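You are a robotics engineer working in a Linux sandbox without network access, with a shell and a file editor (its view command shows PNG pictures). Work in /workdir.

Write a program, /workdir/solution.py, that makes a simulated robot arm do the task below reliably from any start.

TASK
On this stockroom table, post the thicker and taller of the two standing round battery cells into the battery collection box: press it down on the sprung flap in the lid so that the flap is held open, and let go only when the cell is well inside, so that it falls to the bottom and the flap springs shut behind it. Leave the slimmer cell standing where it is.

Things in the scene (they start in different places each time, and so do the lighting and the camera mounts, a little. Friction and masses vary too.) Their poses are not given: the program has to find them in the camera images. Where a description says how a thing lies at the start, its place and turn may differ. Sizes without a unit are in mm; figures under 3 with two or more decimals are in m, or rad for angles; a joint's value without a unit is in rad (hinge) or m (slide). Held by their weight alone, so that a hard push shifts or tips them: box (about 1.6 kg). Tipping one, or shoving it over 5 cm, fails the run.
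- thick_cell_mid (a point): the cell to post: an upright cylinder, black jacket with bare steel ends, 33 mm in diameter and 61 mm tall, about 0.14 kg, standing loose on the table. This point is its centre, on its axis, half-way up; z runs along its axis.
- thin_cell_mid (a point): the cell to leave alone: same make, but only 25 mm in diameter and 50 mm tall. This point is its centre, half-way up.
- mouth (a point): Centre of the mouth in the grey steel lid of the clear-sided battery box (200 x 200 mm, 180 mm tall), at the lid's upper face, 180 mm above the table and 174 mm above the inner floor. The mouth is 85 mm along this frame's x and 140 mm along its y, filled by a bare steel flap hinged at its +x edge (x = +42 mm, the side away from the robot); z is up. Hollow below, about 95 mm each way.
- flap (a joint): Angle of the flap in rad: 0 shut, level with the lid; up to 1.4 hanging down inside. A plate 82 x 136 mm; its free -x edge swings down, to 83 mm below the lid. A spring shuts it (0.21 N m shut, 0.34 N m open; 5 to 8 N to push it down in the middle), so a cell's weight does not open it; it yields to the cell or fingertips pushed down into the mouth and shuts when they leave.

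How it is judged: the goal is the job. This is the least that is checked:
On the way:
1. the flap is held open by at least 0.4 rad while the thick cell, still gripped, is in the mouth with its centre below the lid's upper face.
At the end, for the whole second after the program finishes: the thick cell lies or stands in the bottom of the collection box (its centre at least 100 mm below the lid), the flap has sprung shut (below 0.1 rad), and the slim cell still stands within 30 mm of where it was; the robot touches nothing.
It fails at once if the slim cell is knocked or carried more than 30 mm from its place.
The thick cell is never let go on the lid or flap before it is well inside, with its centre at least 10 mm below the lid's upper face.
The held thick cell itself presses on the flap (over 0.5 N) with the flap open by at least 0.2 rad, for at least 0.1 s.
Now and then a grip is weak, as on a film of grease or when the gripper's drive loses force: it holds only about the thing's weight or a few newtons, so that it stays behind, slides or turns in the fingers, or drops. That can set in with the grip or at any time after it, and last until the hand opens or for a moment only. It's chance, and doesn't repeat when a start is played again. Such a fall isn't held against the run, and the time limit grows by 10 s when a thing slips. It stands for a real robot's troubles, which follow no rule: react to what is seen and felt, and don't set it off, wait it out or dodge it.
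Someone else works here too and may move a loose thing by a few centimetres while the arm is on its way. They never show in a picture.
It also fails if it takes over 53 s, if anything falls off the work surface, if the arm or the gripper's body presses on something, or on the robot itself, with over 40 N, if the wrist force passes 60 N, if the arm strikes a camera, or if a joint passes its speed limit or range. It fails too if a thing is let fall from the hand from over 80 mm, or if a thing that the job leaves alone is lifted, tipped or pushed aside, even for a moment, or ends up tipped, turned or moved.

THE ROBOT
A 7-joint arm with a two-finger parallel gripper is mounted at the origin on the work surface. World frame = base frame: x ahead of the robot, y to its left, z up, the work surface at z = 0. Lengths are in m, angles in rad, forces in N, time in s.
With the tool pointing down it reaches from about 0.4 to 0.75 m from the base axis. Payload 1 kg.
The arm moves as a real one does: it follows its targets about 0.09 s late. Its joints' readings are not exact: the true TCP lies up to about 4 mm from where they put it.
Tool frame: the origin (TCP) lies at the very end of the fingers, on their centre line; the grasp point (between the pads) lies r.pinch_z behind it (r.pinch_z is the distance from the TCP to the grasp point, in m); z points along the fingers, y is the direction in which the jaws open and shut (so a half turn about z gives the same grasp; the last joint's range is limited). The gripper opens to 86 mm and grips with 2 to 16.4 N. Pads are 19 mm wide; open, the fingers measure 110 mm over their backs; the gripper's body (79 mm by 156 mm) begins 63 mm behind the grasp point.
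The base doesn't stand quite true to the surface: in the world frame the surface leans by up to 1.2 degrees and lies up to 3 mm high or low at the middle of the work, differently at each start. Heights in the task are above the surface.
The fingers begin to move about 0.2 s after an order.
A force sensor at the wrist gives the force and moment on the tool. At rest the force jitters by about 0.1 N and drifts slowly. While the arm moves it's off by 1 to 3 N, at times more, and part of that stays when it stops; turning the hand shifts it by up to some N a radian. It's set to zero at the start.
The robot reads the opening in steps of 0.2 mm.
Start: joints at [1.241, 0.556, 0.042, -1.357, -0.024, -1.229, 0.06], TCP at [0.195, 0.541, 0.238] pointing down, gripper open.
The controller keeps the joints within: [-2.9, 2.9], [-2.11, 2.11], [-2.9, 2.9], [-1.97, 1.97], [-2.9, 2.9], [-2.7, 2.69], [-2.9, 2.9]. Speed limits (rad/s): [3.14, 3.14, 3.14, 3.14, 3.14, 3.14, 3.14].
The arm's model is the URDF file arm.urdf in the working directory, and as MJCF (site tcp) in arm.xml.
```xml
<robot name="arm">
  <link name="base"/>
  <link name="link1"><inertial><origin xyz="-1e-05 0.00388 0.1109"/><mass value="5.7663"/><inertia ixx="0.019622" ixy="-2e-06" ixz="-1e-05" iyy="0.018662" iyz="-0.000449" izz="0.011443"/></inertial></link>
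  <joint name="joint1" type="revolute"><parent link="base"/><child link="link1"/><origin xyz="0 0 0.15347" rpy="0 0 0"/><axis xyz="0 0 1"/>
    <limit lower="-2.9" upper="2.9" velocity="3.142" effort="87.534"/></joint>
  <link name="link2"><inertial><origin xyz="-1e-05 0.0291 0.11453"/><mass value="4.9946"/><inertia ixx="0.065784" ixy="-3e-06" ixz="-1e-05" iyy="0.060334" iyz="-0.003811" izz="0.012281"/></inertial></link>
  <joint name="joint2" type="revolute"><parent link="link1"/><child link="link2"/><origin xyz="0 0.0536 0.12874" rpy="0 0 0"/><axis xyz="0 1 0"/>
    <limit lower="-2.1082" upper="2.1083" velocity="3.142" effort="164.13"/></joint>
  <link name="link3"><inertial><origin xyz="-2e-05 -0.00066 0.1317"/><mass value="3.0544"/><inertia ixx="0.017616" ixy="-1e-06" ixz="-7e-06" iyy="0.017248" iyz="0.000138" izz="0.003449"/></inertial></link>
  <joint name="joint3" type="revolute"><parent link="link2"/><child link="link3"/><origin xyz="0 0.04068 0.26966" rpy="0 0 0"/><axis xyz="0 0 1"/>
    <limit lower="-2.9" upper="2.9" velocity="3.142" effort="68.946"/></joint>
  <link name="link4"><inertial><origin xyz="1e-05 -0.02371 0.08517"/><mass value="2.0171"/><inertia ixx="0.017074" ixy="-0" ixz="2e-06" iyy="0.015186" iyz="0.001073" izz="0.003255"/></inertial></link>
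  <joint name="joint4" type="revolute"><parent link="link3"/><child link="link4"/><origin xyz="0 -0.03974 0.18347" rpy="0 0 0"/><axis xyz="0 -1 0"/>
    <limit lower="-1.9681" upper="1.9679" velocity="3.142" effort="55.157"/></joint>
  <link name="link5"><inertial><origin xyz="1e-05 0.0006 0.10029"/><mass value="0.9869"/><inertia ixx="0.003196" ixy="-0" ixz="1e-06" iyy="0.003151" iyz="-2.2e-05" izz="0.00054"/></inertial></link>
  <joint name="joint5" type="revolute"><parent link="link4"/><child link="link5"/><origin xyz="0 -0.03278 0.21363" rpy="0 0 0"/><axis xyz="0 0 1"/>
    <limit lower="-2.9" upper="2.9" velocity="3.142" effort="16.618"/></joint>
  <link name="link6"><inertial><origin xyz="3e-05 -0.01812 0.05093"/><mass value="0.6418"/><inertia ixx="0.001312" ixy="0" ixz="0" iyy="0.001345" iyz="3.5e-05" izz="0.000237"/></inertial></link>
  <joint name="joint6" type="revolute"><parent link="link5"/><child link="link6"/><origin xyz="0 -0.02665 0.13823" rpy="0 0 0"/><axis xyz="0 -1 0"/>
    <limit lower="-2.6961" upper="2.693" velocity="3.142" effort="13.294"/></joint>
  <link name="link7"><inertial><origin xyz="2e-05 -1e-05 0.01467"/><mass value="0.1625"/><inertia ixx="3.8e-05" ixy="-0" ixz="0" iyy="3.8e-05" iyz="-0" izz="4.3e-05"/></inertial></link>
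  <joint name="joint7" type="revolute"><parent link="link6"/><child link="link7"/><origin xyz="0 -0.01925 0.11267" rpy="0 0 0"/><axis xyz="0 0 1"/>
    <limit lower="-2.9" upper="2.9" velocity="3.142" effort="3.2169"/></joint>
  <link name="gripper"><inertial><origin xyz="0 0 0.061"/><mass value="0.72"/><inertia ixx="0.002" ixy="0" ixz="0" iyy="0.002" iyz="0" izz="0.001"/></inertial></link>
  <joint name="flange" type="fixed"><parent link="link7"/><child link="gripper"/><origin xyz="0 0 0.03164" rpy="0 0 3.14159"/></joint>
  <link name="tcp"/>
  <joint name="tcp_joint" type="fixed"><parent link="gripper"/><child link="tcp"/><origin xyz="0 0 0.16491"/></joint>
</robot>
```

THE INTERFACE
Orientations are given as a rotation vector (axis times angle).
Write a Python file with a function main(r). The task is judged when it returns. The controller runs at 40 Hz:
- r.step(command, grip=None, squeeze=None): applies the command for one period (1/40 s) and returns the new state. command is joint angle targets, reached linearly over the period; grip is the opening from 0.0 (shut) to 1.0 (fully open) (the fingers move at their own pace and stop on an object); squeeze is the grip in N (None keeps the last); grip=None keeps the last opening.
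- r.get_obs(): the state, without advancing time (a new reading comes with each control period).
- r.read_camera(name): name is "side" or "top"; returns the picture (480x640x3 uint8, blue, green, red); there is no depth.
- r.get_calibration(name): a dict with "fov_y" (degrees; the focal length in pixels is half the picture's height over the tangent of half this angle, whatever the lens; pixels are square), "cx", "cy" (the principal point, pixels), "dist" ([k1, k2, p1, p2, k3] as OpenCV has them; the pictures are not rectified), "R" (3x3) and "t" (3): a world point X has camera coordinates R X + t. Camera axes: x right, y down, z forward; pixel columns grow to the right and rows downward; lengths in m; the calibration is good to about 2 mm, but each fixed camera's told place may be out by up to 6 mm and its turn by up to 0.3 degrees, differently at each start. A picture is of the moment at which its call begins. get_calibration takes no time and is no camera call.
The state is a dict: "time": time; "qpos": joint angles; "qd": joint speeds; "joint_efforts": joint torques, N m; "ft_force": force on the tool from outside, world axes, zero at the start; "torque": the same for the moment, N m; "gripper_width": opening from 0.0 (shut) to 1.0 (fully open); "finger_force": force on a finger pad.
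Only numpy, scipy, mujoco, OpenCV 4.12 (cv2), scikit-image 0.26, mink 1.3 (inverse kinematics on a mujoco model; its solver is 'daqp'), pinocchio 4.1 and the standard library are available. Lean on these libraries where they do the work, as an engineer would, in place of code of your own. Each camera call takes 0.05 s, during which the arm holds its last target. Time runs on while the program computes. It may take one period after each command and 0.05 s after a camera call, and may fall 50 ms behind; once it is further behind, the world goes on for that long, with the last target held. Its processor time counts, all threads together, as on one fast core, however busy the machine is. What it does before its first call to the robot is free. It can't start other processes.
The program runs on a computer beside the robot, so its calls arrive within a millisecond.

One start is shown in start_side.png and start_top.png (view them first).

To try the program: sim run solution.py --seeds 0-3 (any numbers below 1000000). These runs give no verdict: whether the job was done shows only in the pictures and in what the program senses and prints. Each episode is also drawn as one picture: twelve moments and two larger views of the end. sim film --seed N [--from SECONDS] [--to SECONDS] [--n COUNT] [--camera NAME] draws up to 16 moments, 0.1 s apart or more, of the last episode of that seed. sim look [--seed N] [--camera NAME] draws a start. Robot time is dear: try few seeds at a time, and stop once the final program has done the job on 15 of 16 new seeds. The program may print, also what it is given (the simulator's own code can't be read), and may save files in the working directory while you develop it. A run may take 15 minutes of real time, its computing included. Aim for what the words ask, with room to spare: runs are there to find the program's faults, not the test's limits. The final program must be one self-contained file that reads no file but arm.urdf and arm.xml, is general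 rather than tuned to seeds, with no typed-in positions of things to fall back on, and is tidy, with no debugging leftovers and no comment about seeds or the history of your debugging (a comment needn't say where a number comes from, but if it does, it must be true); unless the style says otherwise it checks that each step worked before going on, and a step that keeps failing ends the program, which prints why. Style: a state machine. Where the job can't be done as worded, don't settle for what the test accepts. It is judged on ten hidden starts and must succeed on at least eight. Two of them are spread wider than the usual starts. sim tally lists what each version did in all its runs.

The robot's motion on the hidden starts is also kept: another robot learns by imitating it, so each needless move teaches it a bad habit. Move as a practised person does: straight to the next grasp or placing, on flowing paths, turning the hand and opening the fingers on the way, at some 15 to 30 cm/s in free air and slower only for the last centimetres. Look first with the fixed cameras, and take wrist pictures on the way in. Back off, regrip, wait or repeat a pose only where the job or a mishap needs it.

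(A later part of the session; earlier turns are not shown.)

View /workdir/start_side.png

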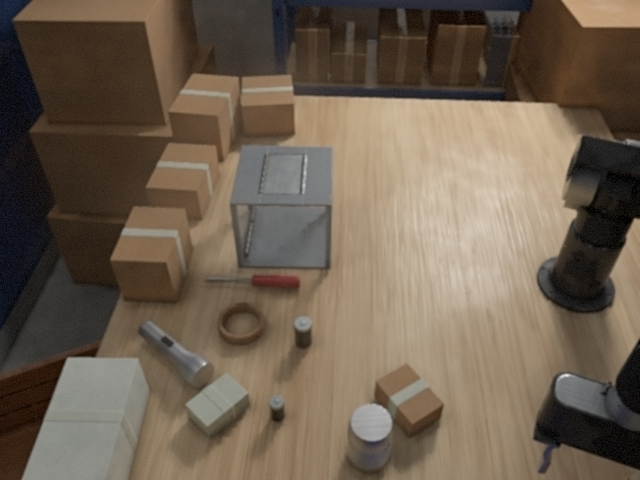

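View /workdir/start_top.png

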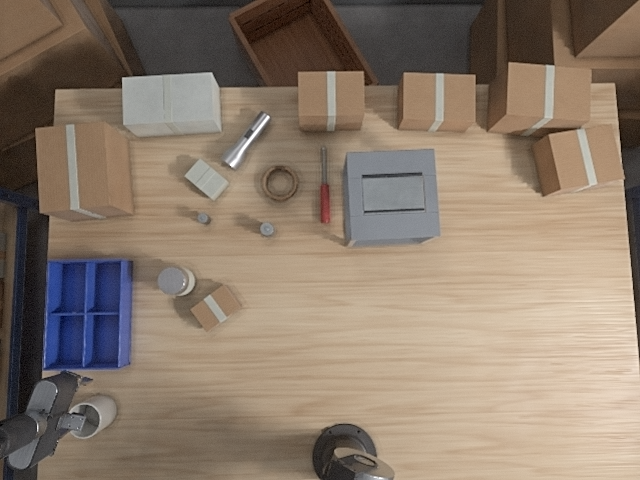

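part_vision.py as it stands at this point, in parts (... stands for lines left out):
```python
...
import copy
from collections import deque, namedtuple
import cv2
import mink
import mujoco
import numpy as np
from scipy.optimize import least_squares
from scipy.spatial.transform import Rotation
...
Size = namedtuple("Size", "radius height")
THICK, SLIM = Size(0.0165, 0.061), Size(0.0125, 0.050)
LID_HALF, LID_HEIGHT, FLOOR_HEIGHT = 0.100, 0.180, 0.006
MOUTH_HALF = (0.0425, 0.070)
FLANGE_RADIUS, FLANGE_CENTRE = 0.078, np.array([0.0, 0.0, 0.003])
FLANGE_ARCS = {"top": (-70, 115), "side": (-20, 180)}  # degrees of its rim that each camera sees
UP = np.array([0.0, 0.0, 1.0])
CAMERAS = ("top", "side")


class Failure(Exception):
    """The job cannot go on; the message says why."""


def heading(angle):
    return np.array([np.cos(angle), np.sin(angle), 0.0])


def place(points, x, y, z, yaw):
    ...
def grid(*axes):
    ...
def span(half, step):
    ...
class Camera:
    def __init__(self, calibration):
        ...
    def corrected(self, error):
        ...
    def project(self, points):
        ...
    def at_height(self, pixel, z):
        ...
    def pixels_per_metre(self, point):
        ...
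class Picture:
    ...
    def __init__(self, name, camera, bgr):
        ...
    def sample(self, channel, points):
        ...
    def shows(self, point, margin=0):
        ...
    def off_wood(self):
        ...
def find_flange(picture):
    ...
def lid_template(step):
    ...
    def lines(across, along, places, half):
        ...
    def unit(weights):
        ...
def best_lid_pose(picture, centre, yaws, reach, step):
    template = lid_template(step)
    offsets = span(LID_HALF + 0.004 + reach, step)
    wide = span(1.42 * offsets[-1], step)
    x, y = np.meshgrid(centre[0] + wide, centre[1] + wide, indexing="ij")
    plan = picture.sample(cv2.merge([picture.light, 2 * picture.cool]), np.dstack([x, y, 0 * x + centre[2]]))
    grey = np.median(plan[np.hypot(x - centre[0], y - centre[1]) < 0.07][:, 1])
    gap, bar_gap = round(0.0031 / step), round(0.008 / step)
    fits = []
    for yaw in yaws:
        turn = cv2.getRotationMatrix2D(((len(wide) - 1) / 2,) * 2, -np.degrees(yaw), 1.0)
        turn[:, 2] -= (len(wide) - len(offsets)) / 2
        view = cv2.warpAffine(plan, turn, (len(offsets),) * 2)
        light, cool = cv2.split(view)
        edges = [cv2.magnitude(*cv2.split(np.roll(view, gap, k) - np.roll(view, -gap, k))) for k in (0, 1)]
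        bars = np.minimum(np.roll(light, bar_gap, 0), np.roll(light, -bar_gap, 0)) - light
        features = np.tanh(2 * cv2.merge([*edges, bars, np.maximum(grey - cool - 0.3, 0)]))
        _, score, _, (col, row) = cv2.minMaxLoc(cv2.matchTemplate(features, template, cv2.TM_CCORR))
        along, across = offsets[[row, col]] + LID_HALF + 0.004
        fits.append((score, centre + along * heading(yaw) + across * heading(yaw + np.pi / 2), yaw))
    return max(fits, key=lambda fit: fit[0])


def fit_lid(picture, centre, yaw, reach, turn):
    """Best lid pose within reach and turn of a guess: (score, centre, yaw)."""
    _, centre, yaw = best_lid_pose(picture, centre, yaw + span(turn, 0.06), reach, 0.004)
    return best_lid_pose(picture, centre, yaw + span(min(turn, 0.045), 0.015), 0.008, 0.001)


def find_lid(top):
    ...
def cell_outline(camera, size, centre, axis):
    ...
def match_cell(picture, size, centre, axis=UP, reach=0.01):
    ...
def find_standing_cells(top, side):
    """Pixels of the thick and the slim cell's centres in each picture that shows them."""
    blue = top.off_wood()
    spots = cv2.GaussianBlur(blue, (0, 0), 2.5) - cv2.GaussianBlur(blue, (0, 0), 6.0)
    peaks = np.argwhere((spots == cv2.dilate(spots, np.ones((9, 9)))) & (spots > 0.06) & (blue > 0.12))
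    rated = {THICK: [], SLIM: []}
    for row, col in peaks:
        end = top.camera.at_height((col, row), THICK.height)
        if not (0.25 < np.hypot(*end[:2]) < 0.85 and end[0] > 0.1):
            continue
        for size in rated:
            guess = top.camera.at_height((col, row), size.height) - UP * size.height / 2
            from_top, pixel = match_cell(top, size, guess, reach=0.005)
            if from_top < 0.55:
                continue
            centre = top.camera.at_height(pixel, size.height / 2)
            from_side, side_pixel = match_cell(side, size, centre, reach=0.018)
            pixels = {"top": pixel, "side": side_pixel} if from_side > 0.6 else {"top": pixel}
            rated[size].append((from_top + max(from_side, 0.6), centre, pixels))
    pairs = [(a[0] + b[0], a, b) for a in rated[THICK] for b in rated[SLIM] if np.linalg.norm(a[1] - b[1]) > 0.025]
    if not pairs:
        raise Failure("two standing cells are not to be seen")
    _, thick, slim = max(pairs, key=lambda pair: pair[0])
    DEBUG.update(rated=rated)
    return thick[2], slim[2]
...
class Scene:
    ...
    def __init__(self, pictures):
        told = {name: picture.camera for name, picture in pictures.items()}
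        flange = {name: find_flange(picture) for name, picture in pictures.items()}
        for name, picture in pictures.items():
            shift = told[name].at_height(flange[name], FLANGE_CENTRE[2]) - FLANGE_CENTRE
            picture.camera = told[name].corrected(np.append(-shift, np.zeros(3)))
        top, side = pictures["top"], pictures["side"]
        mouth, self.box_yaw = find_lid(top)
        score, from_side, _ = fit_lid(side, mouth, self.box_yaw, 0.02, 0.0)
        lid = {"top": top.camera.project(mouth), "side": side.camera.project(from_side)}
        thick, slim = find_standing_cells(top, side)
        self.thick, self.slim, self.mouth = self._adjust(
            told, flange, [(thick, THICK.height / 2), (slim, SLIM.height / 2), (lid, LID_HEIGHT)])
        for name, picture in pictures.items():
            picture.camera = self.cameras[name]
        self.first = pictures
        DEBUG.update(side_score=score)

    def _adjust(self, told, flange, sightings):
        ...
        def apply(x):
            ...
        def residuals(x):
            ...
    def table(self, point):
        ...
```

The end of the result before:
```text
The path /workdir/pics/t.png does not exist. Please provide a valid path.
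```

```bash
cd /workdir; export OMP_NUM_THREADS=1 OPENBLAS_NUM_THREADS=1; python3 - <<'E'
import cv2,numpy as np,time
from scipy.signal import fftconvolve
cv2.setNumThreads(1)
def T(f):
    f(); t=time.perf_counter()
    for _ in range(10): f()
    return round((time.perf_counter()-t)*100,2)
R=lambda *s:np.random.rand(*s).astype('f4')
for ipp in (True,False):
  cv2.ipp.setUseIPP(ipp)
  for I,K in ((R(34,34,2),R(28,28,2)),(R(120,110,2),R(42,30,2)),(R(73,73,4),R(53,53,4)),(R(225,225,4),R(209,209,4))):
    print(ipp,I.shape,T(lambda:cv2.matchTemplate(I,K,cv2.TM_CCOEFF_NORMED,mask=K)),T(lambda:cv2.matchTemplate(I,K,cv2.TM_CCORR)),T(lambda:fftconvolve(I,K,'valid',axes=(0,1))))
import pickle
from part_vision import *
d=pickle.load(open(f'/workdir/data/s14.pkl','rb'));top=Picture('top',Camera(d['top'][1]),d['top'][0])
grey = (top.off_wood() > 0.22) & (top.cool < 0.45)
core = cv2.distanceTransform(grey.astype(np.uint8), cv2.DIST_L2, 5) > 35
print(cv2.connectedComponentsWithStats(core.astype(np.uint8))[2:], top.cool[200:250,500].round(2))
E
```

```text
True (34, 34, 2) 11.69 2.69 0.19
True (120, 110, 2) 36.79 9.25 0.65
True (73, 73, 4) 45.04 10.97 0.86
True (225, 225, 4) 164.47 36.93 17.95
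False (34, 34, 2) 0.26 0.08 0.17
False (120, 110, 2) 2.53 0.59 0.74
False (73, 73, 4) 3.13 0.76 0.87
False (225, 225, 4) 29.91 6.9 18.13
(array([[     0,      0,    640,    480, 307200]], dtype=int32), array([[319.5, 239.5]])) [0.09 0.06 0.03 0.03 0.03 0.03 0.03 0.03 0.03 0.03 0.03 0.03 0.04 0.04
 0.04 0.04 0.03 0.03 0.04 0.04 0.04 0.04 0.03 0.04 0.04 0.03 0.03 0.03
 0.04 0.04 0.04 0.04 0.03 0.04 0.03 0.04 0.07 0.05 0.03 0.03 0.05 0.05
 0.04 0.05 0.04 0.04 0.04 0.04 0.04 0.04]
```

```bash
cd /workdir; python3 - <<'E'
s=open('part_vision.py').read()
s=s.replace("cv2.setNumThreads(1)\n","cv2.setNumThreads(1)\ncv2.ipp.setUseIPP(False)  # its set-up outweighs the work on pictures this small\n")
s=s.replace('''    grey = (top.off_wood() > 0.22) & (top.cool < 0.45)
    core = cv2.distanceTransform(grey.astype(np.uint8), cv2.DIST_L2, 5) > 35''','''    grey = ((top.off_wood() > 0.16) & (top.cool < 0.45)).astype(np.uint8)
    grey = cv2.morphologyEx(grey, cv2.MORPH_CLOSE, np.ones((7, 7)))
    core = cv2.distanceTransform(grey, cv2.DIST_L2, 5) > 35''')
s=s.replace("0.015), 0.008, 0.001)","0.015), 0.006, 0.0015)")
s=s.replace("offsets = span(LID_HALF + 0.004 + reach, step)","offsets = span((len(template) // 2) * step + reach, step)")
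s=s.replace("along, across = offsets[[row, col]] + LID_HALF + 0.004","along, across = offsets[np.array([row, col]) + len(template) // 2]")
s=s.replace("(spots > 0.06) & (blue > 0.12))","(spots > 0.05) & (blue > 0.1) & (surround < 0.13))")
s=s.replace("    peaks = np.argwhere(","    surround = cv2.medianBlur(np.clip(blue * 255, 0, 255).astype(np.uint8), 25) / 255\n    peaks = np.argwhere(")
open('part_vision.py','w').write(s)
E
export OMP_NUM_THREADS=1 OPENBLAS_NUM_THREADS=1; python3 -m cProfile -s cumtime dev/tv.py | head -56
```

View /workdir/pics/t.png

```text
0 0.30s [560.7 428.9  33.3] [462.4 181.7  25.4] [ 528.1 -247.   176.7] -0.44 [ 1.7  9.  -0. ] [0.86] side lid 0.60
     [[1.87, 1.51, 1.22, 1.21], [1.7, 1.64, 1.25, 1.24]] [ 0.1  0.1 -0.  -0.1  0.3  0.1 -0.2  0.4 -0.3  0.4 -0.4 -0.4 -0.  -0.3  0.5 -0.1]
1 0.36s [553.6 178.3  27.2] [483.2 161.5  21.8] [ 636.2 -143.4  177.2] 0.4 [-0.7 -1.5 -3.1] [0.78] side lid 0.68
     [[1.8, 1.57, 1.2, 1.16], [1.83, 1.67, 1.21, 1.16]] [ 0.9 -0.3 -0.1  1.4 -0.4 -0.1  0.2 -0.7  0.  -0.1  0.2  0.1 -0.1  0.2 -0.3 -0.2]
2 0.28s [529.  412.7  32.3] [470.2 182.8  25.2] [ 603.  -263.6  177.2] -0.38 [ 0.6  6.8 -0.2] [0.93] side lid 0.49
     [[1.83, 1.51, 1.24, 1.18], [1.69, 1.62, 1.22, 1.18]] [ 0.1  0.4  0.2 -0.4  0.3 -0.1  0.1  0.4 -0.3 -0.   0.  -0.4 -0.  -0.1  0.1 -0.1]
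3 0.27s [464.6 287.8  31.8] [430.7 147.9  27. ] [ 513.6 -339.3  184.8] -0.18 [ 1.3 -5.5  2.7] [0.87] side lid 0.65
     [[1.74, 1.51, 1.24, 1.19], [1.67, 1.6, 1.27, 1.21]] [-0.5  0.1 -0.1 -1.5  0.2  0.2 -0.3  0.3 -0.1  0.  -0.  -0.2  0.2 -0.3  0.6  0.8]
4 0.30s [443.7 201.4  27.2] [617.9 300.5  20.9] [ 479.6 -161.4  178.9] 0.0 [-1.  -6.  -2.8] [0.94] side lid 0.54
     [[1.8, 1.56, 1.23, 1.2], [1.79, 1.57, 1.25, 1.21]] [ 0.8 -0.4  0.4  1.3 -0.3  0.4 -0.6 -0.4 -0.3  0.1 -0.1 -0.4  0.  -0.1  0.2  0.1]
5 0.25s [421.3 198.6  29.9] [482.5 326.7  26.1] [ 534.5 -118.7  175.1] -0.2 [-1.2 13.1 -1.4] [0.95] side lid 0.47
     [[1.76, 1.48, 1.18], [1.77, 1.65, 1.22, 1.17]] [ 0.2  0.4 -0.5  0.1 -0.1  0.2 -0.2 -0.2  0.3  0.2 -0.3  0.3 -0.3 -0.8  1.4 -0.6]
6 0.25s [605.5 109.9  29.2] [662.4 382.6  23.1] [ 635.  -156.6  179.3] -0.12 [ 1.3 -2.2 -1.3] [0.84] side lid 0.71
     [[1.76, 1.5, 1.18, 1.17], [1.72, 1.48, 1.21, 1.2]] [ 0.1 -0.2 -0.1  0.5 -0.6  0.5 -0.6 -1.3  0.1 -0.8  0.8  0.3  0.1  0.2 -0.3  0.4]
7 0.26s [499.  250.3  30.8] [460.7 117.5  25.4] [560.7 -92.4 180.7] -0.26 [ 1.  -0.9  0.5] [0.94] side lid 0.56
     [[1.78, 1.68, 1.22, 1.2], [1.86, 1.51, 1.24, 1.21]] [-0.2  0.6 -0.5 -0.4  0.1  0.  -0.   0.2 -0.1 -0.1  0.2 -0.3  0.1 -0.4  0.6  0.3]
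8 0.29s [552.3 215.6  29.6] [534.3 323.8  24.2] [ 642.6 -111.5  179. ] 0.26 [ 0.   0.3 -0.9] [0.92] side lid 0.50
     [[1.81, 1.62, 1.21, 1.2], [1.79, 1.44, 1.26, 1.24]] [-0.  -0.2 -0.2  0.8 -0.3  0.3 -0.3 -0.5  0.1  0.3 -0.3  0.1  0.  -0.4  0.7  0.1]
9 0.25s [398.7 268.8  26.1] [472.3 249.1  20.5] [ 524.8 -289.4  175. ] 0.26 [-0.5  0.9 -4.6] [0.87] side lid 0.56
     [[1.81, 1.55, 1.18], [1.78, 1.61, 1.2]] [ 0.8  0.1  0.4  0.7 -0.1  0.1 -0.1 -0.1 -0.4  0.3 -0.3 -0.6 -0.1 -0.1  0.2 -0.4]
10 0.26s [467.3 279.   28.2] [413.9 105.   22.1] [ 633.2 -188.6  175.8] -0.32 [-1.2  3.6 -3.1] [0.87] side lid 0.39
     [[1.82, 1.63, 1.24, 1.17], [1.78, 1.6, 1.21, 1.2]] [ 0.6  0.  -0.3  0.6 -0.1  0.3 -0.4 -0.1 -0.2  0.2 -0.3 -0.3 -0.2 -0.5  1.  -0.3]
11 0.26s [369.  252.7  29.8] [591.6 350.1  24.4] [ 398.  -299.4  182.2] -0.42 [ 2.8 -5.2  0.3] [0.92] side lid 0.47
     [[1.8, 1.59, 1.15], [1.81, 1.56, 1.2]] [-0.1  0.3 -0.4 -0.3 -0.3 -0.2  0.3 -0.4  0.2  0.1 -0.1  0.2  0.2 -0.5  0.9  0.4]
12 0.26s [502.4 355.4  28.1] [360.4 141.3  24.9] [420.  -69.4 182.1] -0.28 [  0.1 -10.6  -0.2] [0.93] side lid 0.58
     [[1.82, 1.52, 1.18, 1.16], [1.73, 1.64, 1.2, 1.18]] [ 0.4  0.5 -0.5 -0.1 -0.2  0.2 -0.3 -0.3 -0.3 -0.2  0.2 -0.5  0.3 -0.6  1.   0.9]
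13 0.27s [551.7 238.9  29.5] [429.5 195.6  24.1] [ 626.1 -190.5  177.6] -0.21 [-2.4  2.8 -1.4] [0.84] side lid 0.65
     [[1.76, 1.51, 1.19, 1.15], [1.72, 1.58, 1.24, 1.17]] [ 0.5  0.3 -0.3  1.  -0.2  0.  -0.  -0.3  0.1 -0.   0.   0.2 -0.1  0.1 -0.1 -0.4]
14 0.26s [419.4 117.8  30.2] [528.6 283.   23.6] [ 532.4 -377.7  184.4] -0.3 [ 2.7 -8.8  0.9] [0.86] side lid 0.62
     [[1.7, 1.49, 1.19], [1.72, 1.6, 1.23]] [ 0.2  0.3 -0.1 -0.4 -0.3 -0.3  0.4 -0.5  0.2 -0.2  0.2  0.2  0.2  0.1 -0.3  0.7]
15 0.47s [436.7 108.8  29.7] [583.5 331.2  27.1] [ 529.9 -302.1  174.3] -0.4 [ 1.8 12.2 -1.4] [0.8] side lid 0.59
     [[1.77, 1.52, 1.23, 1.18], [1.79, 1.59, 1.21]] [ 0.3  0.5 -1.  -0.1 -0.2 -0.2  0.3 -0.3  0.3 -0.2  0.3  0.4 -0.2 -0.1  0.2 -0.5]
         1473249 function calls (1455295 primitive calls) in 6.506 seconds

   Ordered by: cumulative time

   ncalls  tottime  percall  cumtime  percall filename:lineno(function)
    592/1    0.009    0.000    6.507    6.507 {built-in method builtins.exec}
        1    0.010    0.010    6.507    6.507 tv.py:1(<module>)
       16    0.001    0.000    3.969    0.248 part_vision.py:277(__init__)
       80    0.007    0.000    2.581    0.032 __init__.py:1(<module>)
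       32    0.005    0.000    1.786    0.056 part_vision.py:178(fit_lid)
       64    0.202    0.003    1.780    0.028 part_vision.py:155(best_lid_pose)
       16    0.006    0.000    1.645    0.103 part_vision.py:184(find_lid)
     1365    1.163    0.001    1.163    0.001 {matchTemplate}
       16    0.038    0.002    1.038    0.065 part_vision.py:244(find_standing_cells)
       16    0.000    0.000    0.837    0.052 part_vision.py:295(_adjust)
       16    0.000    0.000    0.832    0.052 _util.py:684(inner)
       16    0.001    0.000    0.831    0.052 least_squares.py:266(least_squares)
    744/2    0.006    0.000    0.791    0.396 <frozen importlib._bootstrap>:1349(_find_and_load)
    742/2    0.004    0.000    0.791    0.396 <frozen importlib._bootstrap>:1304(_find_and_load_unlocked)
    689/2    0.003    0.000    0.791    0.395 <frozen importlib._bootstrap>:911(_load_unlocked)
    567/2    0.002    0.000    0.791    0.395 <frozen importlib._bootstrap_external>:1017(exec_module)
   1694/5    0.009    0.000    0.790    0.158 <frozen importlib._bootstrap>:480(_call_with_frames_removed)
        1    0.000    0.000    0.780    0.780 part_vision.py:1(<module>)
      482    0.084    0.000    0.726    0.002 part_vision.py:211(match_cell)
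```

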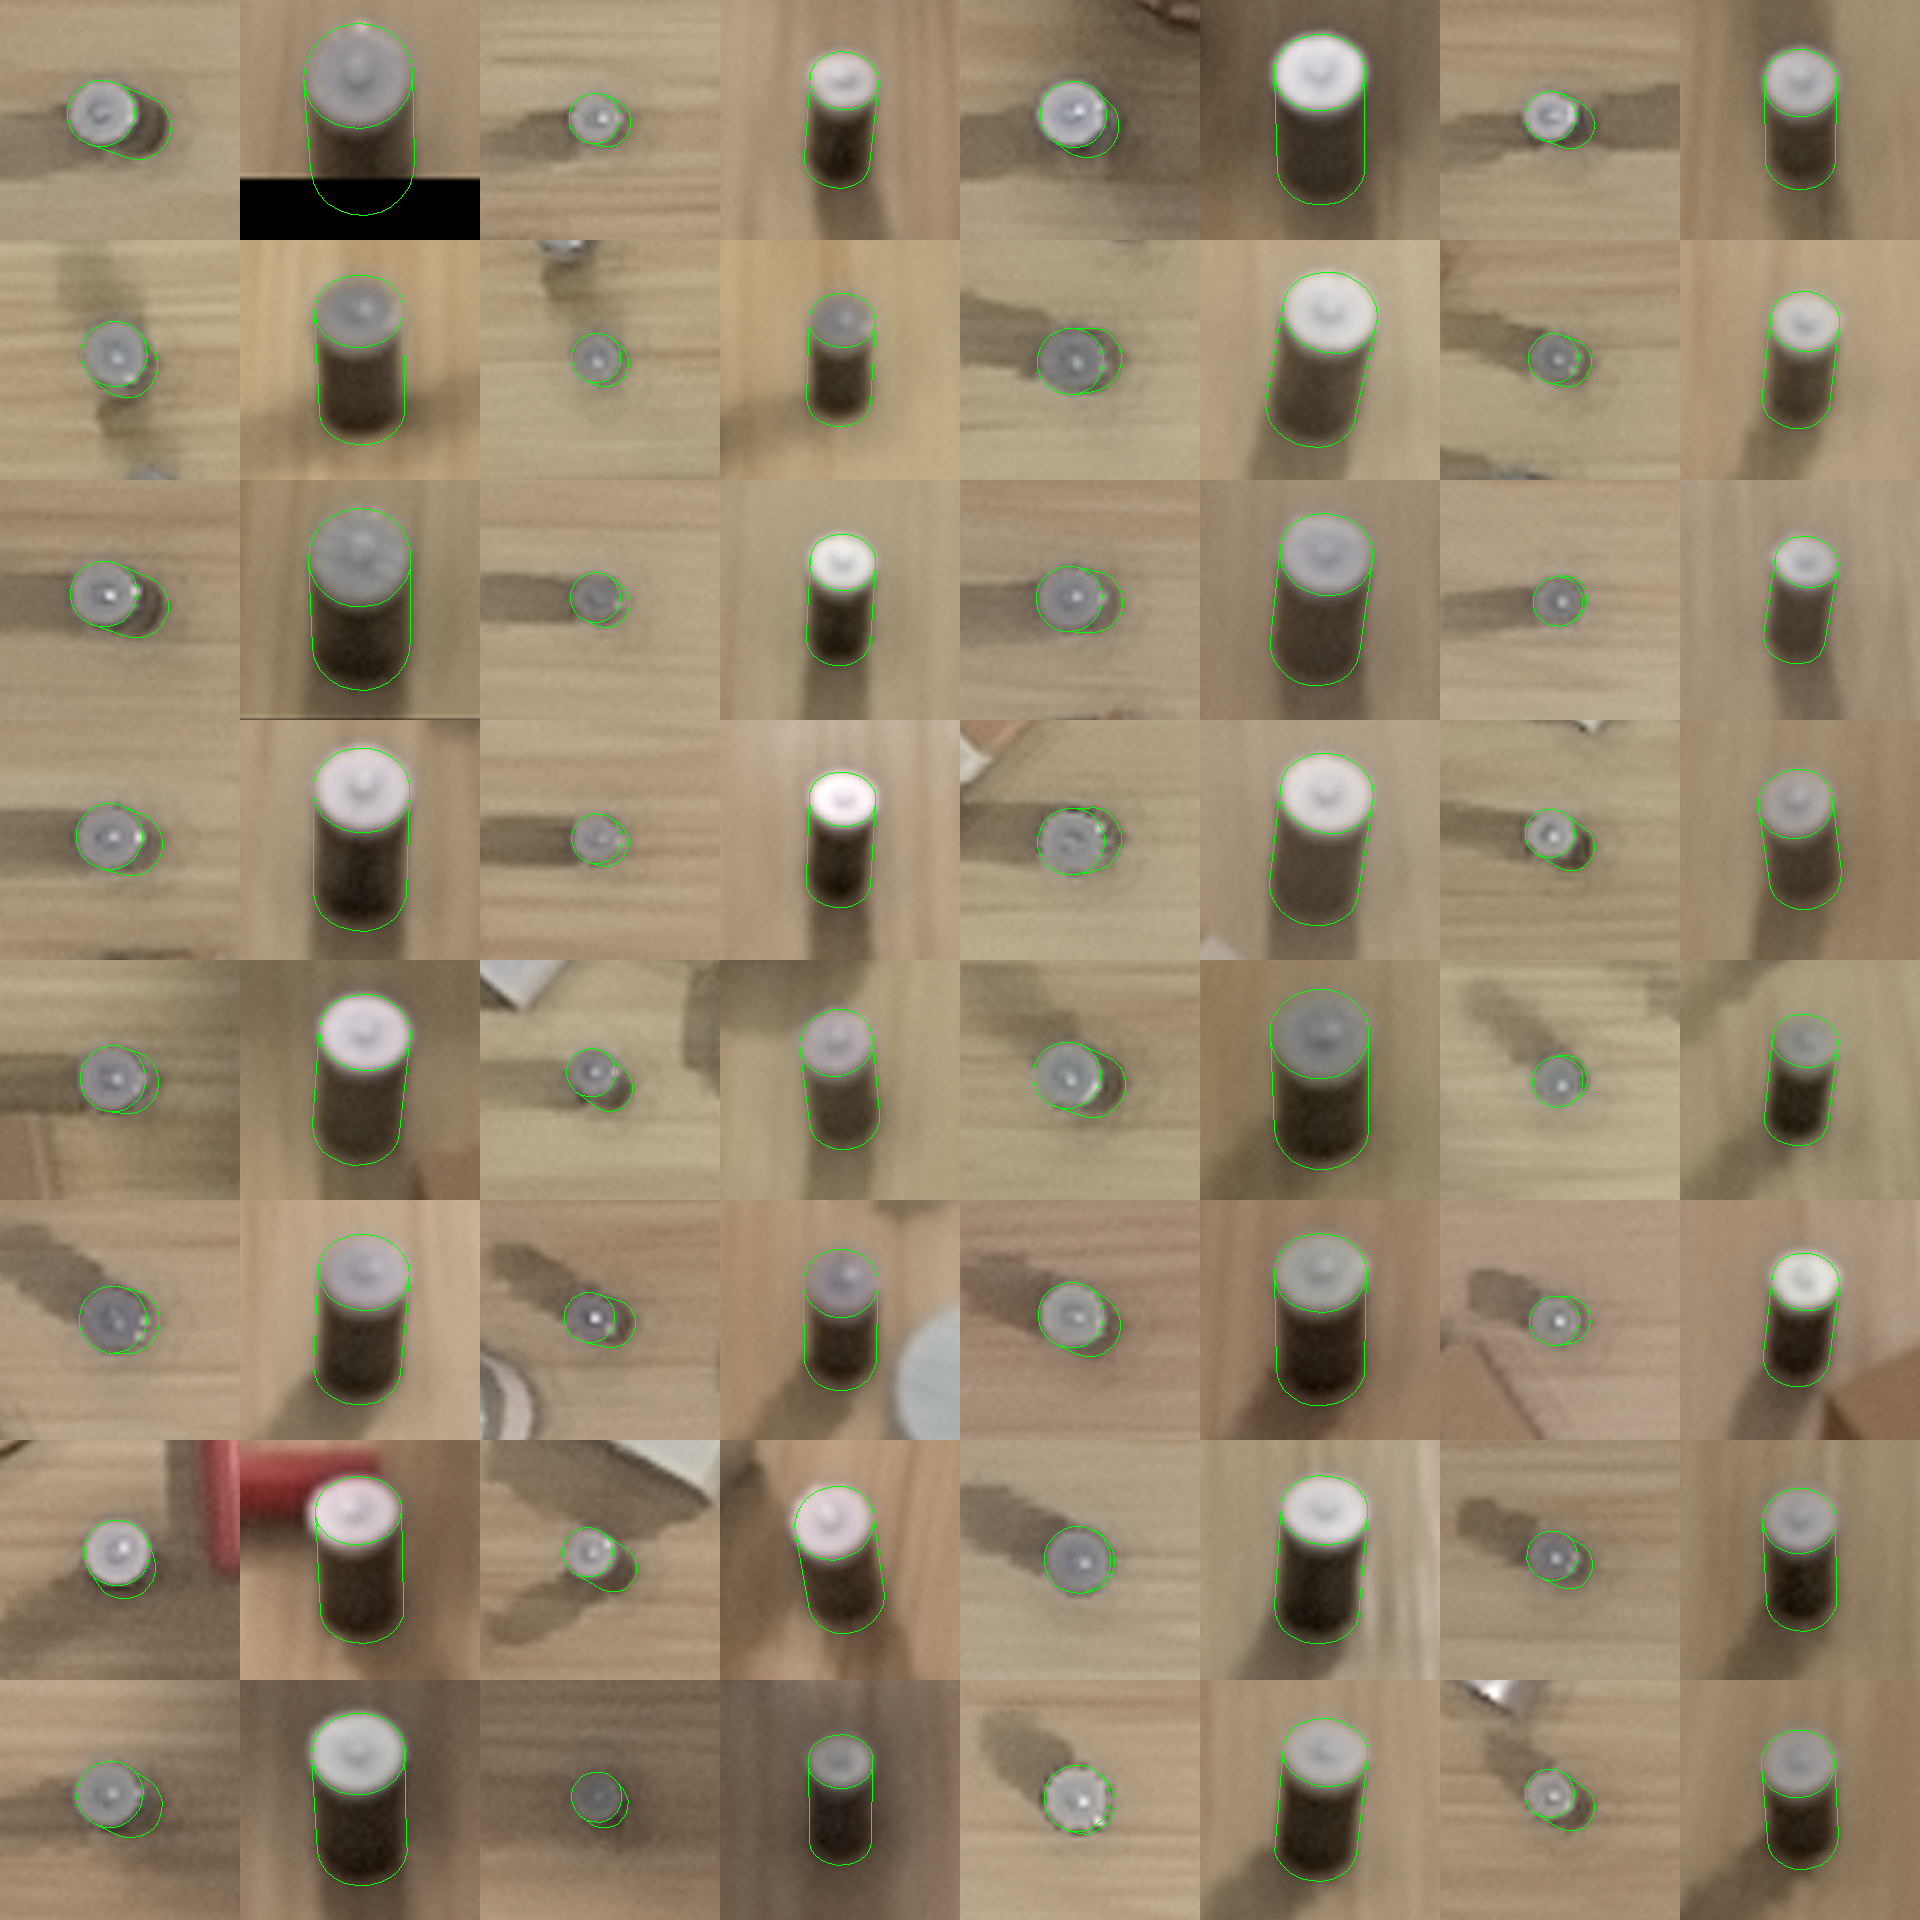

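```bash
cd /workdir; python3 - <<'E'
s=open('part_vision.py').read()
s=s.replace('''        self.thick, self.slim, self.mouth = self._adjust(''','''        self.cell, self.slim, self.mouth = self._adjust(''')
s=s.replace('''        self.first = pictures
''','''        self.axis = UP  # the thick cell's
        self.first = pictures
        self.free = {name: self._free_space(picture) for name, picture in pictures.items()}
''')
s+='''
    def _free_space(self, picture):
        """Each pixel's distance to the nearest one that shows neither bare table nor a cell."""
        things = (abs(picture.off_wood()) > 0.09).astype(np.uint8)
        things = cv2.morphologyEx(things, cv2.MORPH_OPEN, np.ones((4, 4)))
        things = cv2.morphologyEx(things, cv2.MORPH_CLOSE, np.ones((5, 5)))
        for size, centre in ((THICK, self.cell), (SLIM, self.slim)):
            outline = np.round(cell_outline(picture.camera, size, centre, UP)[0]).astype(np.int32)
            cv2.fillConvexPoly(things, outline, 0)
            cv2.polylines(things, [outline], True, 0, 5)
        things[[0, -1]] = things[:, [0, -1]] = 1
        return cv2.distanceTransform(1 - things, cv2.DIST_L2, 3)

    def in_box_frame(self, points):
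        """Points relative to the mouth, along the box's axes."""
        return (points - self.mouth) @ np.column_stack([heading(self.box_yaw), heading(self.box_yaw + np.pi / 2), UP])

    def over_lid(self, point):
        return bool(np.all(abs(self.in_box_frame(point)[:2]) < LID_HALF))

    def crowding(self, points):
        """A cost, for each set of points in (m, n, 3), of how near they come to things other than
        the thick cell. A point can be inside clutter only if both cameras see clutter behind it."""
        middle = points.mean(axis=(0, 1))
        clutter = np.maximum(*(picture.sample(self.free[name], points) / picture.camera.pixels_per_metre(middle)
                               for name, picture in self.first.items()))
        box = np.max(self.in_box_frame(points) * (1, 1, 0).__class__((1, 1, 1)), axis=-1)
        local = self.in_box_frame(points)
        box = np.maximum(abs(local[..., :2]).max(axis=-1) - LID_HALF, local[..., 2])
        offset = points - self.slim
        slim = np.maximum(np.hypot(offset[..., 0], offset[..., 1]) - SLIM.radius, offset[..., 2] - SLIM.height / 2)
        doubt = np.where(points[..., 2] < CLUTTER_HEIGHT, 1.0, 0.1)
        return (doubt * np.exp(-clutter / 0.005) + 3 * np.exp(-np.maximum(np.minimum(box, slim), 0) / 0.005)).sum(axis=1)

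    def follow_cells(self, picture):
        """Update both cells from one picture. True if the thick one was seen."""
        def sighting(size, centre, axis):
            _, pixel = match_cell(picture, size, centre, axis, reach=0.065)
            if pixel is None:
                return 0.0, centre
            _, pixel = match_cell(picture, size, picture.camera.at_height(pixel, centre[2]), axis, reach=0.002) 
            return _, centre if pixel is None else picture.camera.at_height(pixel, centre[2])

        thick_score, thick = sighting(THICK, self.cell, self.axis)
        slim_score, slim = sighting(SLIM, self.slim, UP)
        note(f"follow {picture.name} {thick_score:.2f} {(thick-self.cell)[:2]*1e3} slim {slim_score:.2f} {(slim-self.slim)[:2]*1e3}")
        if np.linalg.norm(thick - slim) < 0.025:  # both matches lie on one cell
            thick_score, slim_score = (thick_score, 0.0) if thick_score > slim_score else (0.0, slim_score)
        if slim_score > SURE and np.linalg.norm(slim - self.slim) > MOVED:
            self.slim = slim
        if thick_score > SURE and np.linalg.norm(thick - self.cell) > MOVED:
            self.cell = thick
        return thick_score > SURE

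    def follow_box(self, picture):
        """Update the box from one picture, if it fits clearly better in a new place."""
        stays, _, _ = best_lid_pose(picture, self.mouth, [self.box_yaw], 0.004, 0.004)
        score, centre, yaw = best_lid_pose(picture, self.mouth, self.box_yaw + span(0.3, 0.06), 0.06, 0.004)
        note(f"box {picture.name} {stays:.2f} {score:.2f} {(centre-self.mouth)[:2]*1e3} {yaw-self.box_yaw:.2f}")
        if score > max(stays + 0.1, 0.4):
            _, self.mouth, self.box_yaw = fit_lid(picture, centre, yaw, 0.004, 0.045)
'''
s=s.replace("        box = np.max(self.in_box_frame(points) * (1, 1, 0).__class__((1, 1, 1)), axis=-1)\n","")
s=s.replace('CAMERAS = ("top", "side")\n','''CAMERAS = ("top", "side")
CLUTTER_HEIGHT = 0.125  # the loose things around the cells are lower than this
SURE = 0.72  # a match of a cell that can be trusted on its own
MOVED = 0.004  # a shift that is more than the noise of one picture
def note(*a): print(*a)
''')
open('part_vision.py','w').write(s)
E
cat > part_motion.py <<'E'


# ---------------------------------------------------------------- the arm

PERIOD, PICTURE_TIME = 0.025, 0.05
FULL_OPENING, SQUEEZE = 0.086, 16.4
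FAST, NEAR, PRESSING = 0.28, 0.15, 0.09  # m/s
TURN_RATE = 1.2  # rad/s
X, Y, Z, YAW, ROLL, PITCH = range(6)

Stroke = namedtuple("Stroke", "start duration ramp change")


def hand_rotation(yaw, roll, pitch):
    """Fingers down, tool x along the heading yaw, tilted by pitch about the jaws' axis."""
    return Rotation.from_euler("ZXY", [yaw, roll, pitch]).as_matrix() * (1, -1, -1)


def progress(stroke, time):
    """Share of a stroke done at a time: it speeds up smoothly, cruises and slows down again."""
    def speeding_up(t):
        t = np.clip(t, 0, None)
        if t > stroke.ramp:
            return t - stroke.ramp / 2
        return (t - stroke.ramp / np.pi * np.sin(np.pi * t / stroke.ramp)) / 2

    cruise, t = stroke.duration - stroke.ramp, time - stroke.start
    return (speeding_up(t) - speeding_up(t - cruise)) / cruise


class Kinematics:
    def __init__(self):
        self.model = mujoco.MjModel.from_xml_path("arm.xml")
        self.data = mujoco.MjData(self.model)
        self.configuration = mink.Configuration(self.model)
        self.hand = mink.FrameTask("tcp", "site", position_cost=1.0, orientation_cost=0.3, lm_damping=0.1)
        elbow_up = mink.PostureTask(self.model, cost=[0, 0, 0.003, 0, 0, 0, 0])
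        elbow_up.set_target(np.zeros(7))
        self.tasks = [self.hand, elbow_up, mink.DampingTask(self.model, 0.015)]
        self.limits = [mink.ConfigurationLimit(self.model, gain=0.5, min_distance_from_limits=0.04)]

    def pose(self, joints):
        self.data.qpos[:] = joints
        mujoco.mj_kinematics(self.model, self.data)
        turn = Rotation.from_matrix(self.data.site_xmat[0].reshape(3, 3) * (1, -1, -1))
        return np.concatenate([self.data.site_xpos[0], turn.as_euler("ZXY")])

    def solve(self, pose, joints, rounds=2):
        """Joints near the given ones for a pose, and how far they miss it."""
        self.configuration.update(joints)
        self.hand.set_target(mink.SE3.from_rotation_and_translation(
            mink.SO3.from_matrix(hand_rotation(*pose[YAW:])), pose[:YAW]))
        for _ in range(rounds):
            velocity = mink.solve_ik(self.configuration, self.tasks, 1.0, "daqp", limits=self.limits)
            self.configuration.integrate_inplace(velocity, 1.0)
        error = self.hand.compute_error(self.configuration)
        return self.configuration.q, np.linalg.norm(error * (1, 1, 1, 0.2, 0.2, 0.2))


class Arm:
    """Moves the hand (x, y, z, yaw, roll, pitch) as a sum of smooth strokes. Strokes may overlap,
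    which rounds the corners and lets a correction be added on the way."""

    def __init__(self, robot, kinematics):
        self.robot, self.kinematics = robot, kinematics
        self.state = robot.get_obs()
        self.joints = np.array(self.state["qpos"])
        self.origin, self.strokes, self.clock = kinematics.pose(self.joints), [], 0.0
        self.opening = FULL_OPENING
        self.forces = deque([self.state["ft_force"]], maxlen=8)

    def pose_at(self, time):
        return self.origin + sum(s.change * progress(s, time) for s in self.strokes)

    @property
    def goal(self):
        return self.origin + sum(s.change for s in self.strokes)

    @property
    def time_left(self):
        return max([s.start + s.duration - self.clock for s in self.strokes] + [0.0])

    @property
    def pose(self):
        """The hand's pose as the joints report it."""
        return self.kinematics.pose(self.state["qpos"])

    @property
    def width(self):
        return self.state["gripper_width"] * FULL_OPENING

    def force(self, readings=2):
        return np.mean(list(self.forces)[-readings:], axis=0)

    def move(self, speed=FAST, delay=0.0, at_least=0.0, xy=None, z=None, yaw=None, pitch=None):
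        """Add a stroke that takes the named coordinates to new goals. Returns the time until it ends."""
        goal = self.goal
        for index, value in ((slice(X, Z), xy), (Z, z), (YAW, yaw), (PITCH, pitch)):
            if value is not None:
                goal[index] = value
        goal[ROLL] = 0.0
        change = goal - self.goal
        length, turn = np.linalg.norm(change[:YAW]), np.linalg.norm(change[YAW:])
        ramp = np.clip(max(np.sqrt(length / 0.7), np.sqrt(turn / 3.0)), 0.1, 0.45)
        duration = max(max(length / speed, turn / TURN_RATE, ramp) + ramp, at_least)
        self.strokes.append(Stroke(self.clock + delay, duration, ramp, change))
        return delay + duration

    def brake(self, ramp=0.15):
        """Drop the planned strokes and come smoothly to rest."""
        pose = self.pose_at(self.clock)
        change = (pose - self.pose_at(self.clock - PERIOD)) / PERIOD * ramp
        self.origin, self.strokes = pose - change / 2, [Stroke(self.clock - ramp, 2 * ramp, ramp, change)]

    def step(self, lead=0.0):
        self.clock += PERIOD
        joints, _ = self.kinematics.solve(self.pose_at(self.clock + lead), self.joints)
        change = joints - self.joints
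        self.joints = self.joints + change * min(1.0, 2.6 * PERIOD / (abs(change).max() + 1e-9))
        self.state = self.robot.step(self.joints, grip=self.opening / FULL_OPENING, squeeze=SQUEEZE)
        self.forces.append(self.state["ft_force"])

    def run(self, seconds=None, until=lambda: False):
        """Go on for some seconds (or to the end of the strokes). True if until() cut it short."""
        for _ in range(round((self.time_left if seconds is None else seconds) / PERIOD)):
            self.step()
            if until():
                return True
        return False

    def look(self, name, camera):
        """Take a picture. The target stands still meanwhile, so it is first set a little ahead."""
        if self.time_left > 0:
            self.step(lead=PICTURE_TIME / 2)
            self.clock += PICTURE_TIME
        return Picture(name, camera, self.robot.read_camera(name))
E
cat > part_job.py <<'E'


# ---------------------------------------------------------------- the job

GRIP_DEPTH = 0.022  # fingertips below the cell's upper end
OVERHANG = THICK.height - GRIP_DEPTH
GRASP_OPENING, RELEASE_OPENING = 0.064, 0.050
TRAVEL_HEIGHT = 0.14
POST_OFFSET = -0.011  # along the mouth's x: toward the flap's free edge, where it yields most easily
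POST_DEPTH = 0.065  # fingertips below the lid; the gripper's body begins 74 mm behind them
LID_CLEARANCE = 0.028

# The open hand in the tool frame: fingers, the underside of the body, and the housing on its -x side.
HAND = np.array([(x, s * y, z) for x in (-0.01, 0.01) for s in (-1, 1) for y in (0.024, 0.034, 0.045) for z in (0, -0.03)]
                + [(x, y, -0.074) for x in (-0.023, 0.023) for y in np.linspace(-0.078, 0.078, 7)]
                + [(-0.056, y, -0.085) for y in (-0.015, 0.015)])


def hand_points(poses):
    return np.array([pose[:YAW] + HAND @ hand_rotation(*pose[YAW:]).T for pose in poses])


class Job:
    """The state machine. Each state is a method that does one step, checks it and returns the next."""

    def __init__(self, robot, kinematics):
        self.robot = robot
        self.arm = Arm(robot, kinematics)
        self.scene = None

    def run(self):
        state, visits = self.survey, {}
        while state:
            visits[state] = visits.get(state, 0) + 1
            if visits[state] > 5:
                raise Failure(f"'{state.__name__}' keeps failing")
            note(f"{self.arm.state['time']:.2f} {state.__name__}")
            state = state()

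    def look(self, name):
        return self.arm.look(name, self.scene.cameras[name])

    def lost(self):
        return self.arm.width < 2 * THICK.radius - 0.005

    def survey(self):
        self.scene = Scene({name: self.arm.look(name, Camera(self.robot.get_calibration(name))) for name in CAMERAS})
        note(self.scene.cell*1e3,self.scene.slim*1e3,self.scene.mouth*1e3,self.scene.box_yaw)
        return self.reach

    def plan_grasp(self):
        """Hand pose for the standing cell: clear of its neighbours, with little turning, and if
        possible with the jaws across the side camera's view so that it keeps sight of the cell."""
        scene, now = self.scene, self.arm.goal[YAW]
        tip = scene.cell + UP * (THICK.height / 2 - GRIP_DEPTH)
        yaws = now + span(np.pi, 0.1)
        yaws = yaws[abs(yaws - np.arctan2(tip[1], tip[0])) < 2.2]
        poses = np.array([[*tip, yaw, 0, 0] for yaw in yaws])
        view = scene.cameras["side"].position - tip
        blocked = np.maximum(abs(np.sin(yaws - np.arctan2(view[1], view[0]))) - 0.6, 0)
        crowding = scene.crowding(hand_points(poses))
        k = np.argmin(crowding + 0.5 * abs(yaws - now) + 0.2 * abs(yaws - scene.box_yaw) + blocked)
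        note(f"yaw {yaws[k]:.2f} crowding {crowding[k]:.2f} min {crowding.min():.2f}")
        return poses[k]

    def reach(self):
        """Bring the open fingers down around the cell, watching it on the way."""
        arm, scene = self.arm, self.scene
        grasp = self.plan_grasp()
        arm.opening = GRASP_OPENING
        over = arm.move(xy=grasp[:Z], z=TRAVEL_HEIGHT, yaw=grasp[YAW], pitch=0.0)
        arm.run(over - 0.75)
        for name, wait in (("top", 0.2), ("side", 0.0)):
            pass
        scene.follow_cells(self.look("top"))
        grasp = self.plan_grasp()
        arm.move(xy=grasp[:Z], yaw=grasp[YAW])
        arm.move(NEAR, delay=max(arm.time_left - 0.35, 0), z=grasp[Z])
        arm.run(until=lambda: arm.pose_at(arm.clock)[Z] < grasp[Z] + GRIP_DEPTH + 0.055)
        before = scene.cell
        scene.follow_cells(self.look("side"))
        if scene.cell is not before:
            arm.brake()
            grasp = self.plan_grasp()
            across = arm.move(NEAR, xy=grasp[:Z], yaw=grasp[YAW])
            arm.move(NEAR, delay=max(across - 0.3, 0), z=grasp[Z])
        free = arm.force(8)
        if arm.run(arm.time_left - 0.1, until=lambda: arm.force()[2] - free[2] > 5):
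            raise Failure("bump")
        return self.grip

    def grip(self):
        arm = self.arm
        arm.opening = 0.0
        arm.run(0.1)
        self.scene.follow_box(self.look("top"))
        arm.run(1.0, until=lambda: arm.width < 2 * THICK.radius + 0.002 and arm.state["finger_force"] > 0.8 * SQUEEZE)
        note(f"width {arm.width*1e3:.1f} {arm.state['finger_force']:.1f}")
        if self.lost():
            raise Failure("missed")
        return self.carry

    def post_place(self):
        return (self.scene.mouth + POST_OFFSET * heading(self.scene.box_yaw))[:Z]

    def carry(self):
        arm, scene = self.arm, self.scene
        rise = arm.move(z=scene.mouth[Z] + OVERHANG + LID_CLEARANCE)
        turn = (scene.box_yaw - arm.goal[YAW] + np.pi / 2) % np.pi - np.pi / 2
        arm.move(delay=0.45 * rise, xy=self.post_place(), yaw=scene.box_yaw)
        if arm.run(arm.time_left - 0.45, until=self.lost):
            return self.dropped
        scene.follow_box(self.look("side"))
        if arm.run(arm.time_left - 0.25, until=self.lost):
            return self.dropped
        return self.press

    def dropped(self):
        self.arm.brake()
        for _ in range(5):
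            self.arm.run(0.4)
            self.look("side"); self.look("top")
        raise Failure("dropped")

    def press(self):
        arm, scene = self.arm, self.scene
        free = arm.force(8)
        arm.move(PRESSING, z=scene.mouth[Z] - POST_DEPTH)
        if arm.run(until=lambda: self.lost() or np.linalg.norm(arm.force() - free) > 18):
            return self.dropped
        return self.release

    def release(self):
        arm = self.arm
        arm.opening = RELEASE_OPENING
        arm.run(1.0, until=lambda: arm.width > RELEASE_OPENING - 0.002)
        arm.run(0.1)
        arm.move(NEAR, z=self.scene.mouth[Z] + 0.04)
        arm.run()
        self.look("side"); self.look("top")
        return None


def main(r):
    kinematics = Kinematics()
    try:
        Job(r, kinematics).run()
    except Failure as reason:
        print(f"Stopped: {reason}.")
E
cat part_vision.py part_motion.py part_job.py > solution.py
cat > rec.py <<'E'
import sys,pickle,os,time,numpy as np
sys.path.insert(0,'/workdir'); np.set_printoptions(precision=1,suppress=True,linewidth=200)
import solution
class Rec:
    def __init__(s,r): s.r=r; s.pinch_z=r.pinch_z; s.log=[]; s.pics=[]; s.cal={}
    def get_obs(s): return s.r.get_obs()
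    def get_calibration(s,n): s.cal[n]=s.r.get_calibration(n); return s.cal[n]
    def read_camera(s,n):
        im=s.r.read_camera(n); s.pics.append((n,im,s.log[-1][2] if s.log else None)); return im
    def step(s,q,grip=None,squeeze=None):
        o=s.r.step(q,grip=grip,squeeze=squeeze); s.log.append((np.array(q),grip,o)); return o
def main(r,cls=Rec):
    R=cls(r)
    try: solution.main(R)
    finally:
        k=f'{time.time():.3f}'.replace('.','')[-8:]; print('key',k)
        pickle.dump((R.cal,R.log,R.pics),open(f'/workdir/data/r{k}.pkl','wb'))
E
cat > go.sh <<'E'
#!/bin/bash
# go.sh program seeds tag
sim run $1 --seeds $2 > last.txt; cat last.txt
python3 - $3 <<'P'
import re,os,sys
seed=None
for l in open('last.txt'):
    m=re.match(r'seed (\d+):',l)
    if m: seed=m[1]
    m=re.search(r'key (\d+)',l)
    if m: os.rename(f'data/r{m[1]}.pkl',f'data/{sys.argv[1]}_{seed}.pkl')
P
E
chmod +x go.sh; ./go.sh rec.py 0-3 a; sim tally | tail -3
```

```text
seed 0: ran (11.35 s, 0.38 s of it while the program computed)
  peaks (forces smoothed over 0.04 s; joint_speed as a share of its limit): {'wrist_N': 5.74, 'joint_speed': 0.21}
  printed:
    0.00 survey
    [560.9 428.7  33.4] [462.7 181.4  25.3] [ 528.5 -247.8  176.2] -0.44999999999999996
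    0.00 reach
    yaw 1.12 crowding 0.05 min 0.01
    follow top 0.93 [0.1 0.2] slim 0.87 [ 0.4 -0.3]
    yaw 1.12 crowding 0.05 min 0.01
    follow side 0.94 [-0.3 -0.3] slim 0.69 [-2.   1.6]
    2.92 grip
    box top 0.84 0.84 [0. 0.] 0.00
    width 32.8 16.4
    3.35 carry
    box side 0.53 0.53 [0. 0.] 0.00
    6.47 press
    8.38 release
    key 18171044
seed 1: ran (10.6 s, 0.35 s of it while the program computed)
  peaks (forces smoothed over 0.04 s; joint_speed as a share of its limit): {'wrist_N': 6.16, 'joint_speed': 0.2}
  printed:
    0.00 survey
    [553.5 178.4  27.3] [483.2 161.5  21.8] [ 636.2 -143.4  177.1] 0.40499999999999997
    0.00 reach
    yaw 1.03 crowding 0.03 min 0.00
    follow top 0.91 [-0.4 -0.3] slim 0.96 [-0.3  0. ]
    yaw 1.03 crowding 0.03 min 0.00
    follow side 0.89 [0.2 0.9] slim 0.87 [0.5 0.1]
    3.38 grip
    box top 0.77 0.77 [0. 0.] 0.00
    width 32.8 16.4
    3.80 carry
    box side 0.56 0.56 [-1.6  3.7] 0.00
    5.72 press
    7.62 release
    key 18173474
seed 2: ran (11.12 s, 0.23 s of it while the program computed)
  peaks (forces smoothed over 0.04 s; joint_speed as a share of its limit): {'wrist_N': 6.22, 'joint_speed': 0.18}; upsets: ['thick_cell was moved 19 mm at 1.6 s']
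  printed:
    0.00 survey
    [528.9 412.6  32.6] [470.  182.8  25.4] [ 603.2 -263.7  177.2] -0.375
    0.00 reach
    yaw 1.22 crowding 0.01 min 0.00
    follow top 0.93 [-0.1  0.4] slim 0.85 [ 0.2 -0.2]
    yaw 1.22 crowding 0.01 min 0.00
    follow side 0.92 [16.8 -9.5] slim 0.56 [23.2 -6.6]
    yaw 1.22 crowding 0.01 min 0.00
    2.73 grip
    box top 0.90 0.90 [0. 0.] 0.00
    width 32.8 16.4
    3.15 carry
    box side 0.47 0.47 [0. 0.] 0.00
    6.25 press
    8.15 release
    key 18173475
seed 3: ran (11.1 s, 0.25 s of it while the program computed)
  peaks (forces smoothed over 0.04 s; joint_speed as a share of its limit): {'wrist_N': 6.83, 'joint_speed': 0.21}; upsets: ['thick_cell was moved 25 mm at 1.2 s']
  printed:
    0.00 survey
    [464.5 287.8  31.8] [430.5 147.8  27.2] [ 513.5 -339.   185.5] -0.18
    0.00 reach
    yaw 1.12 crowding 0.04 min 0.00
    follow top 0.89 [-12.7  21.8] slim 0.87 [ 0.1 -0.1]
    yaw 1.22 crowding 0.16 min 0.01
    follow side 0.88 [-0.4 -0.6] slim 0.55 [-61.6  -6.7]
    2.75 grip
    box top 0.83 0.83 [0. 0.] 0.00
    width 32.8 16.4
    3.17 carry
    box side 0.55 0.55 [0. 0.] 0.00
    6.22 press
    8.12 release
    key 18172135
seed 0 drawn, picture: /workdir/pics/film_21_0.png
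seed 1 drawn, picture: /workdir/pics/film_21_1.png
seed 2 drawn, picture: /workdir/pics/film_21_2.png
seed 3 drawn, picture: /workdir/pics/film_21_3.png
4 run
version 2, explore.py: 1 runs, on seeds 7; peak wrist force 7 N, highest fall 56 mm, largest shift of a thing to be left alone 0 mm
version 3, rec.py: 4 runs, on seeds 0-3; peak wrist force 7 N, highest fall 51 mm, largest shift of a thing to be left alone 0 mm
The program as it stands hasn't run.
```

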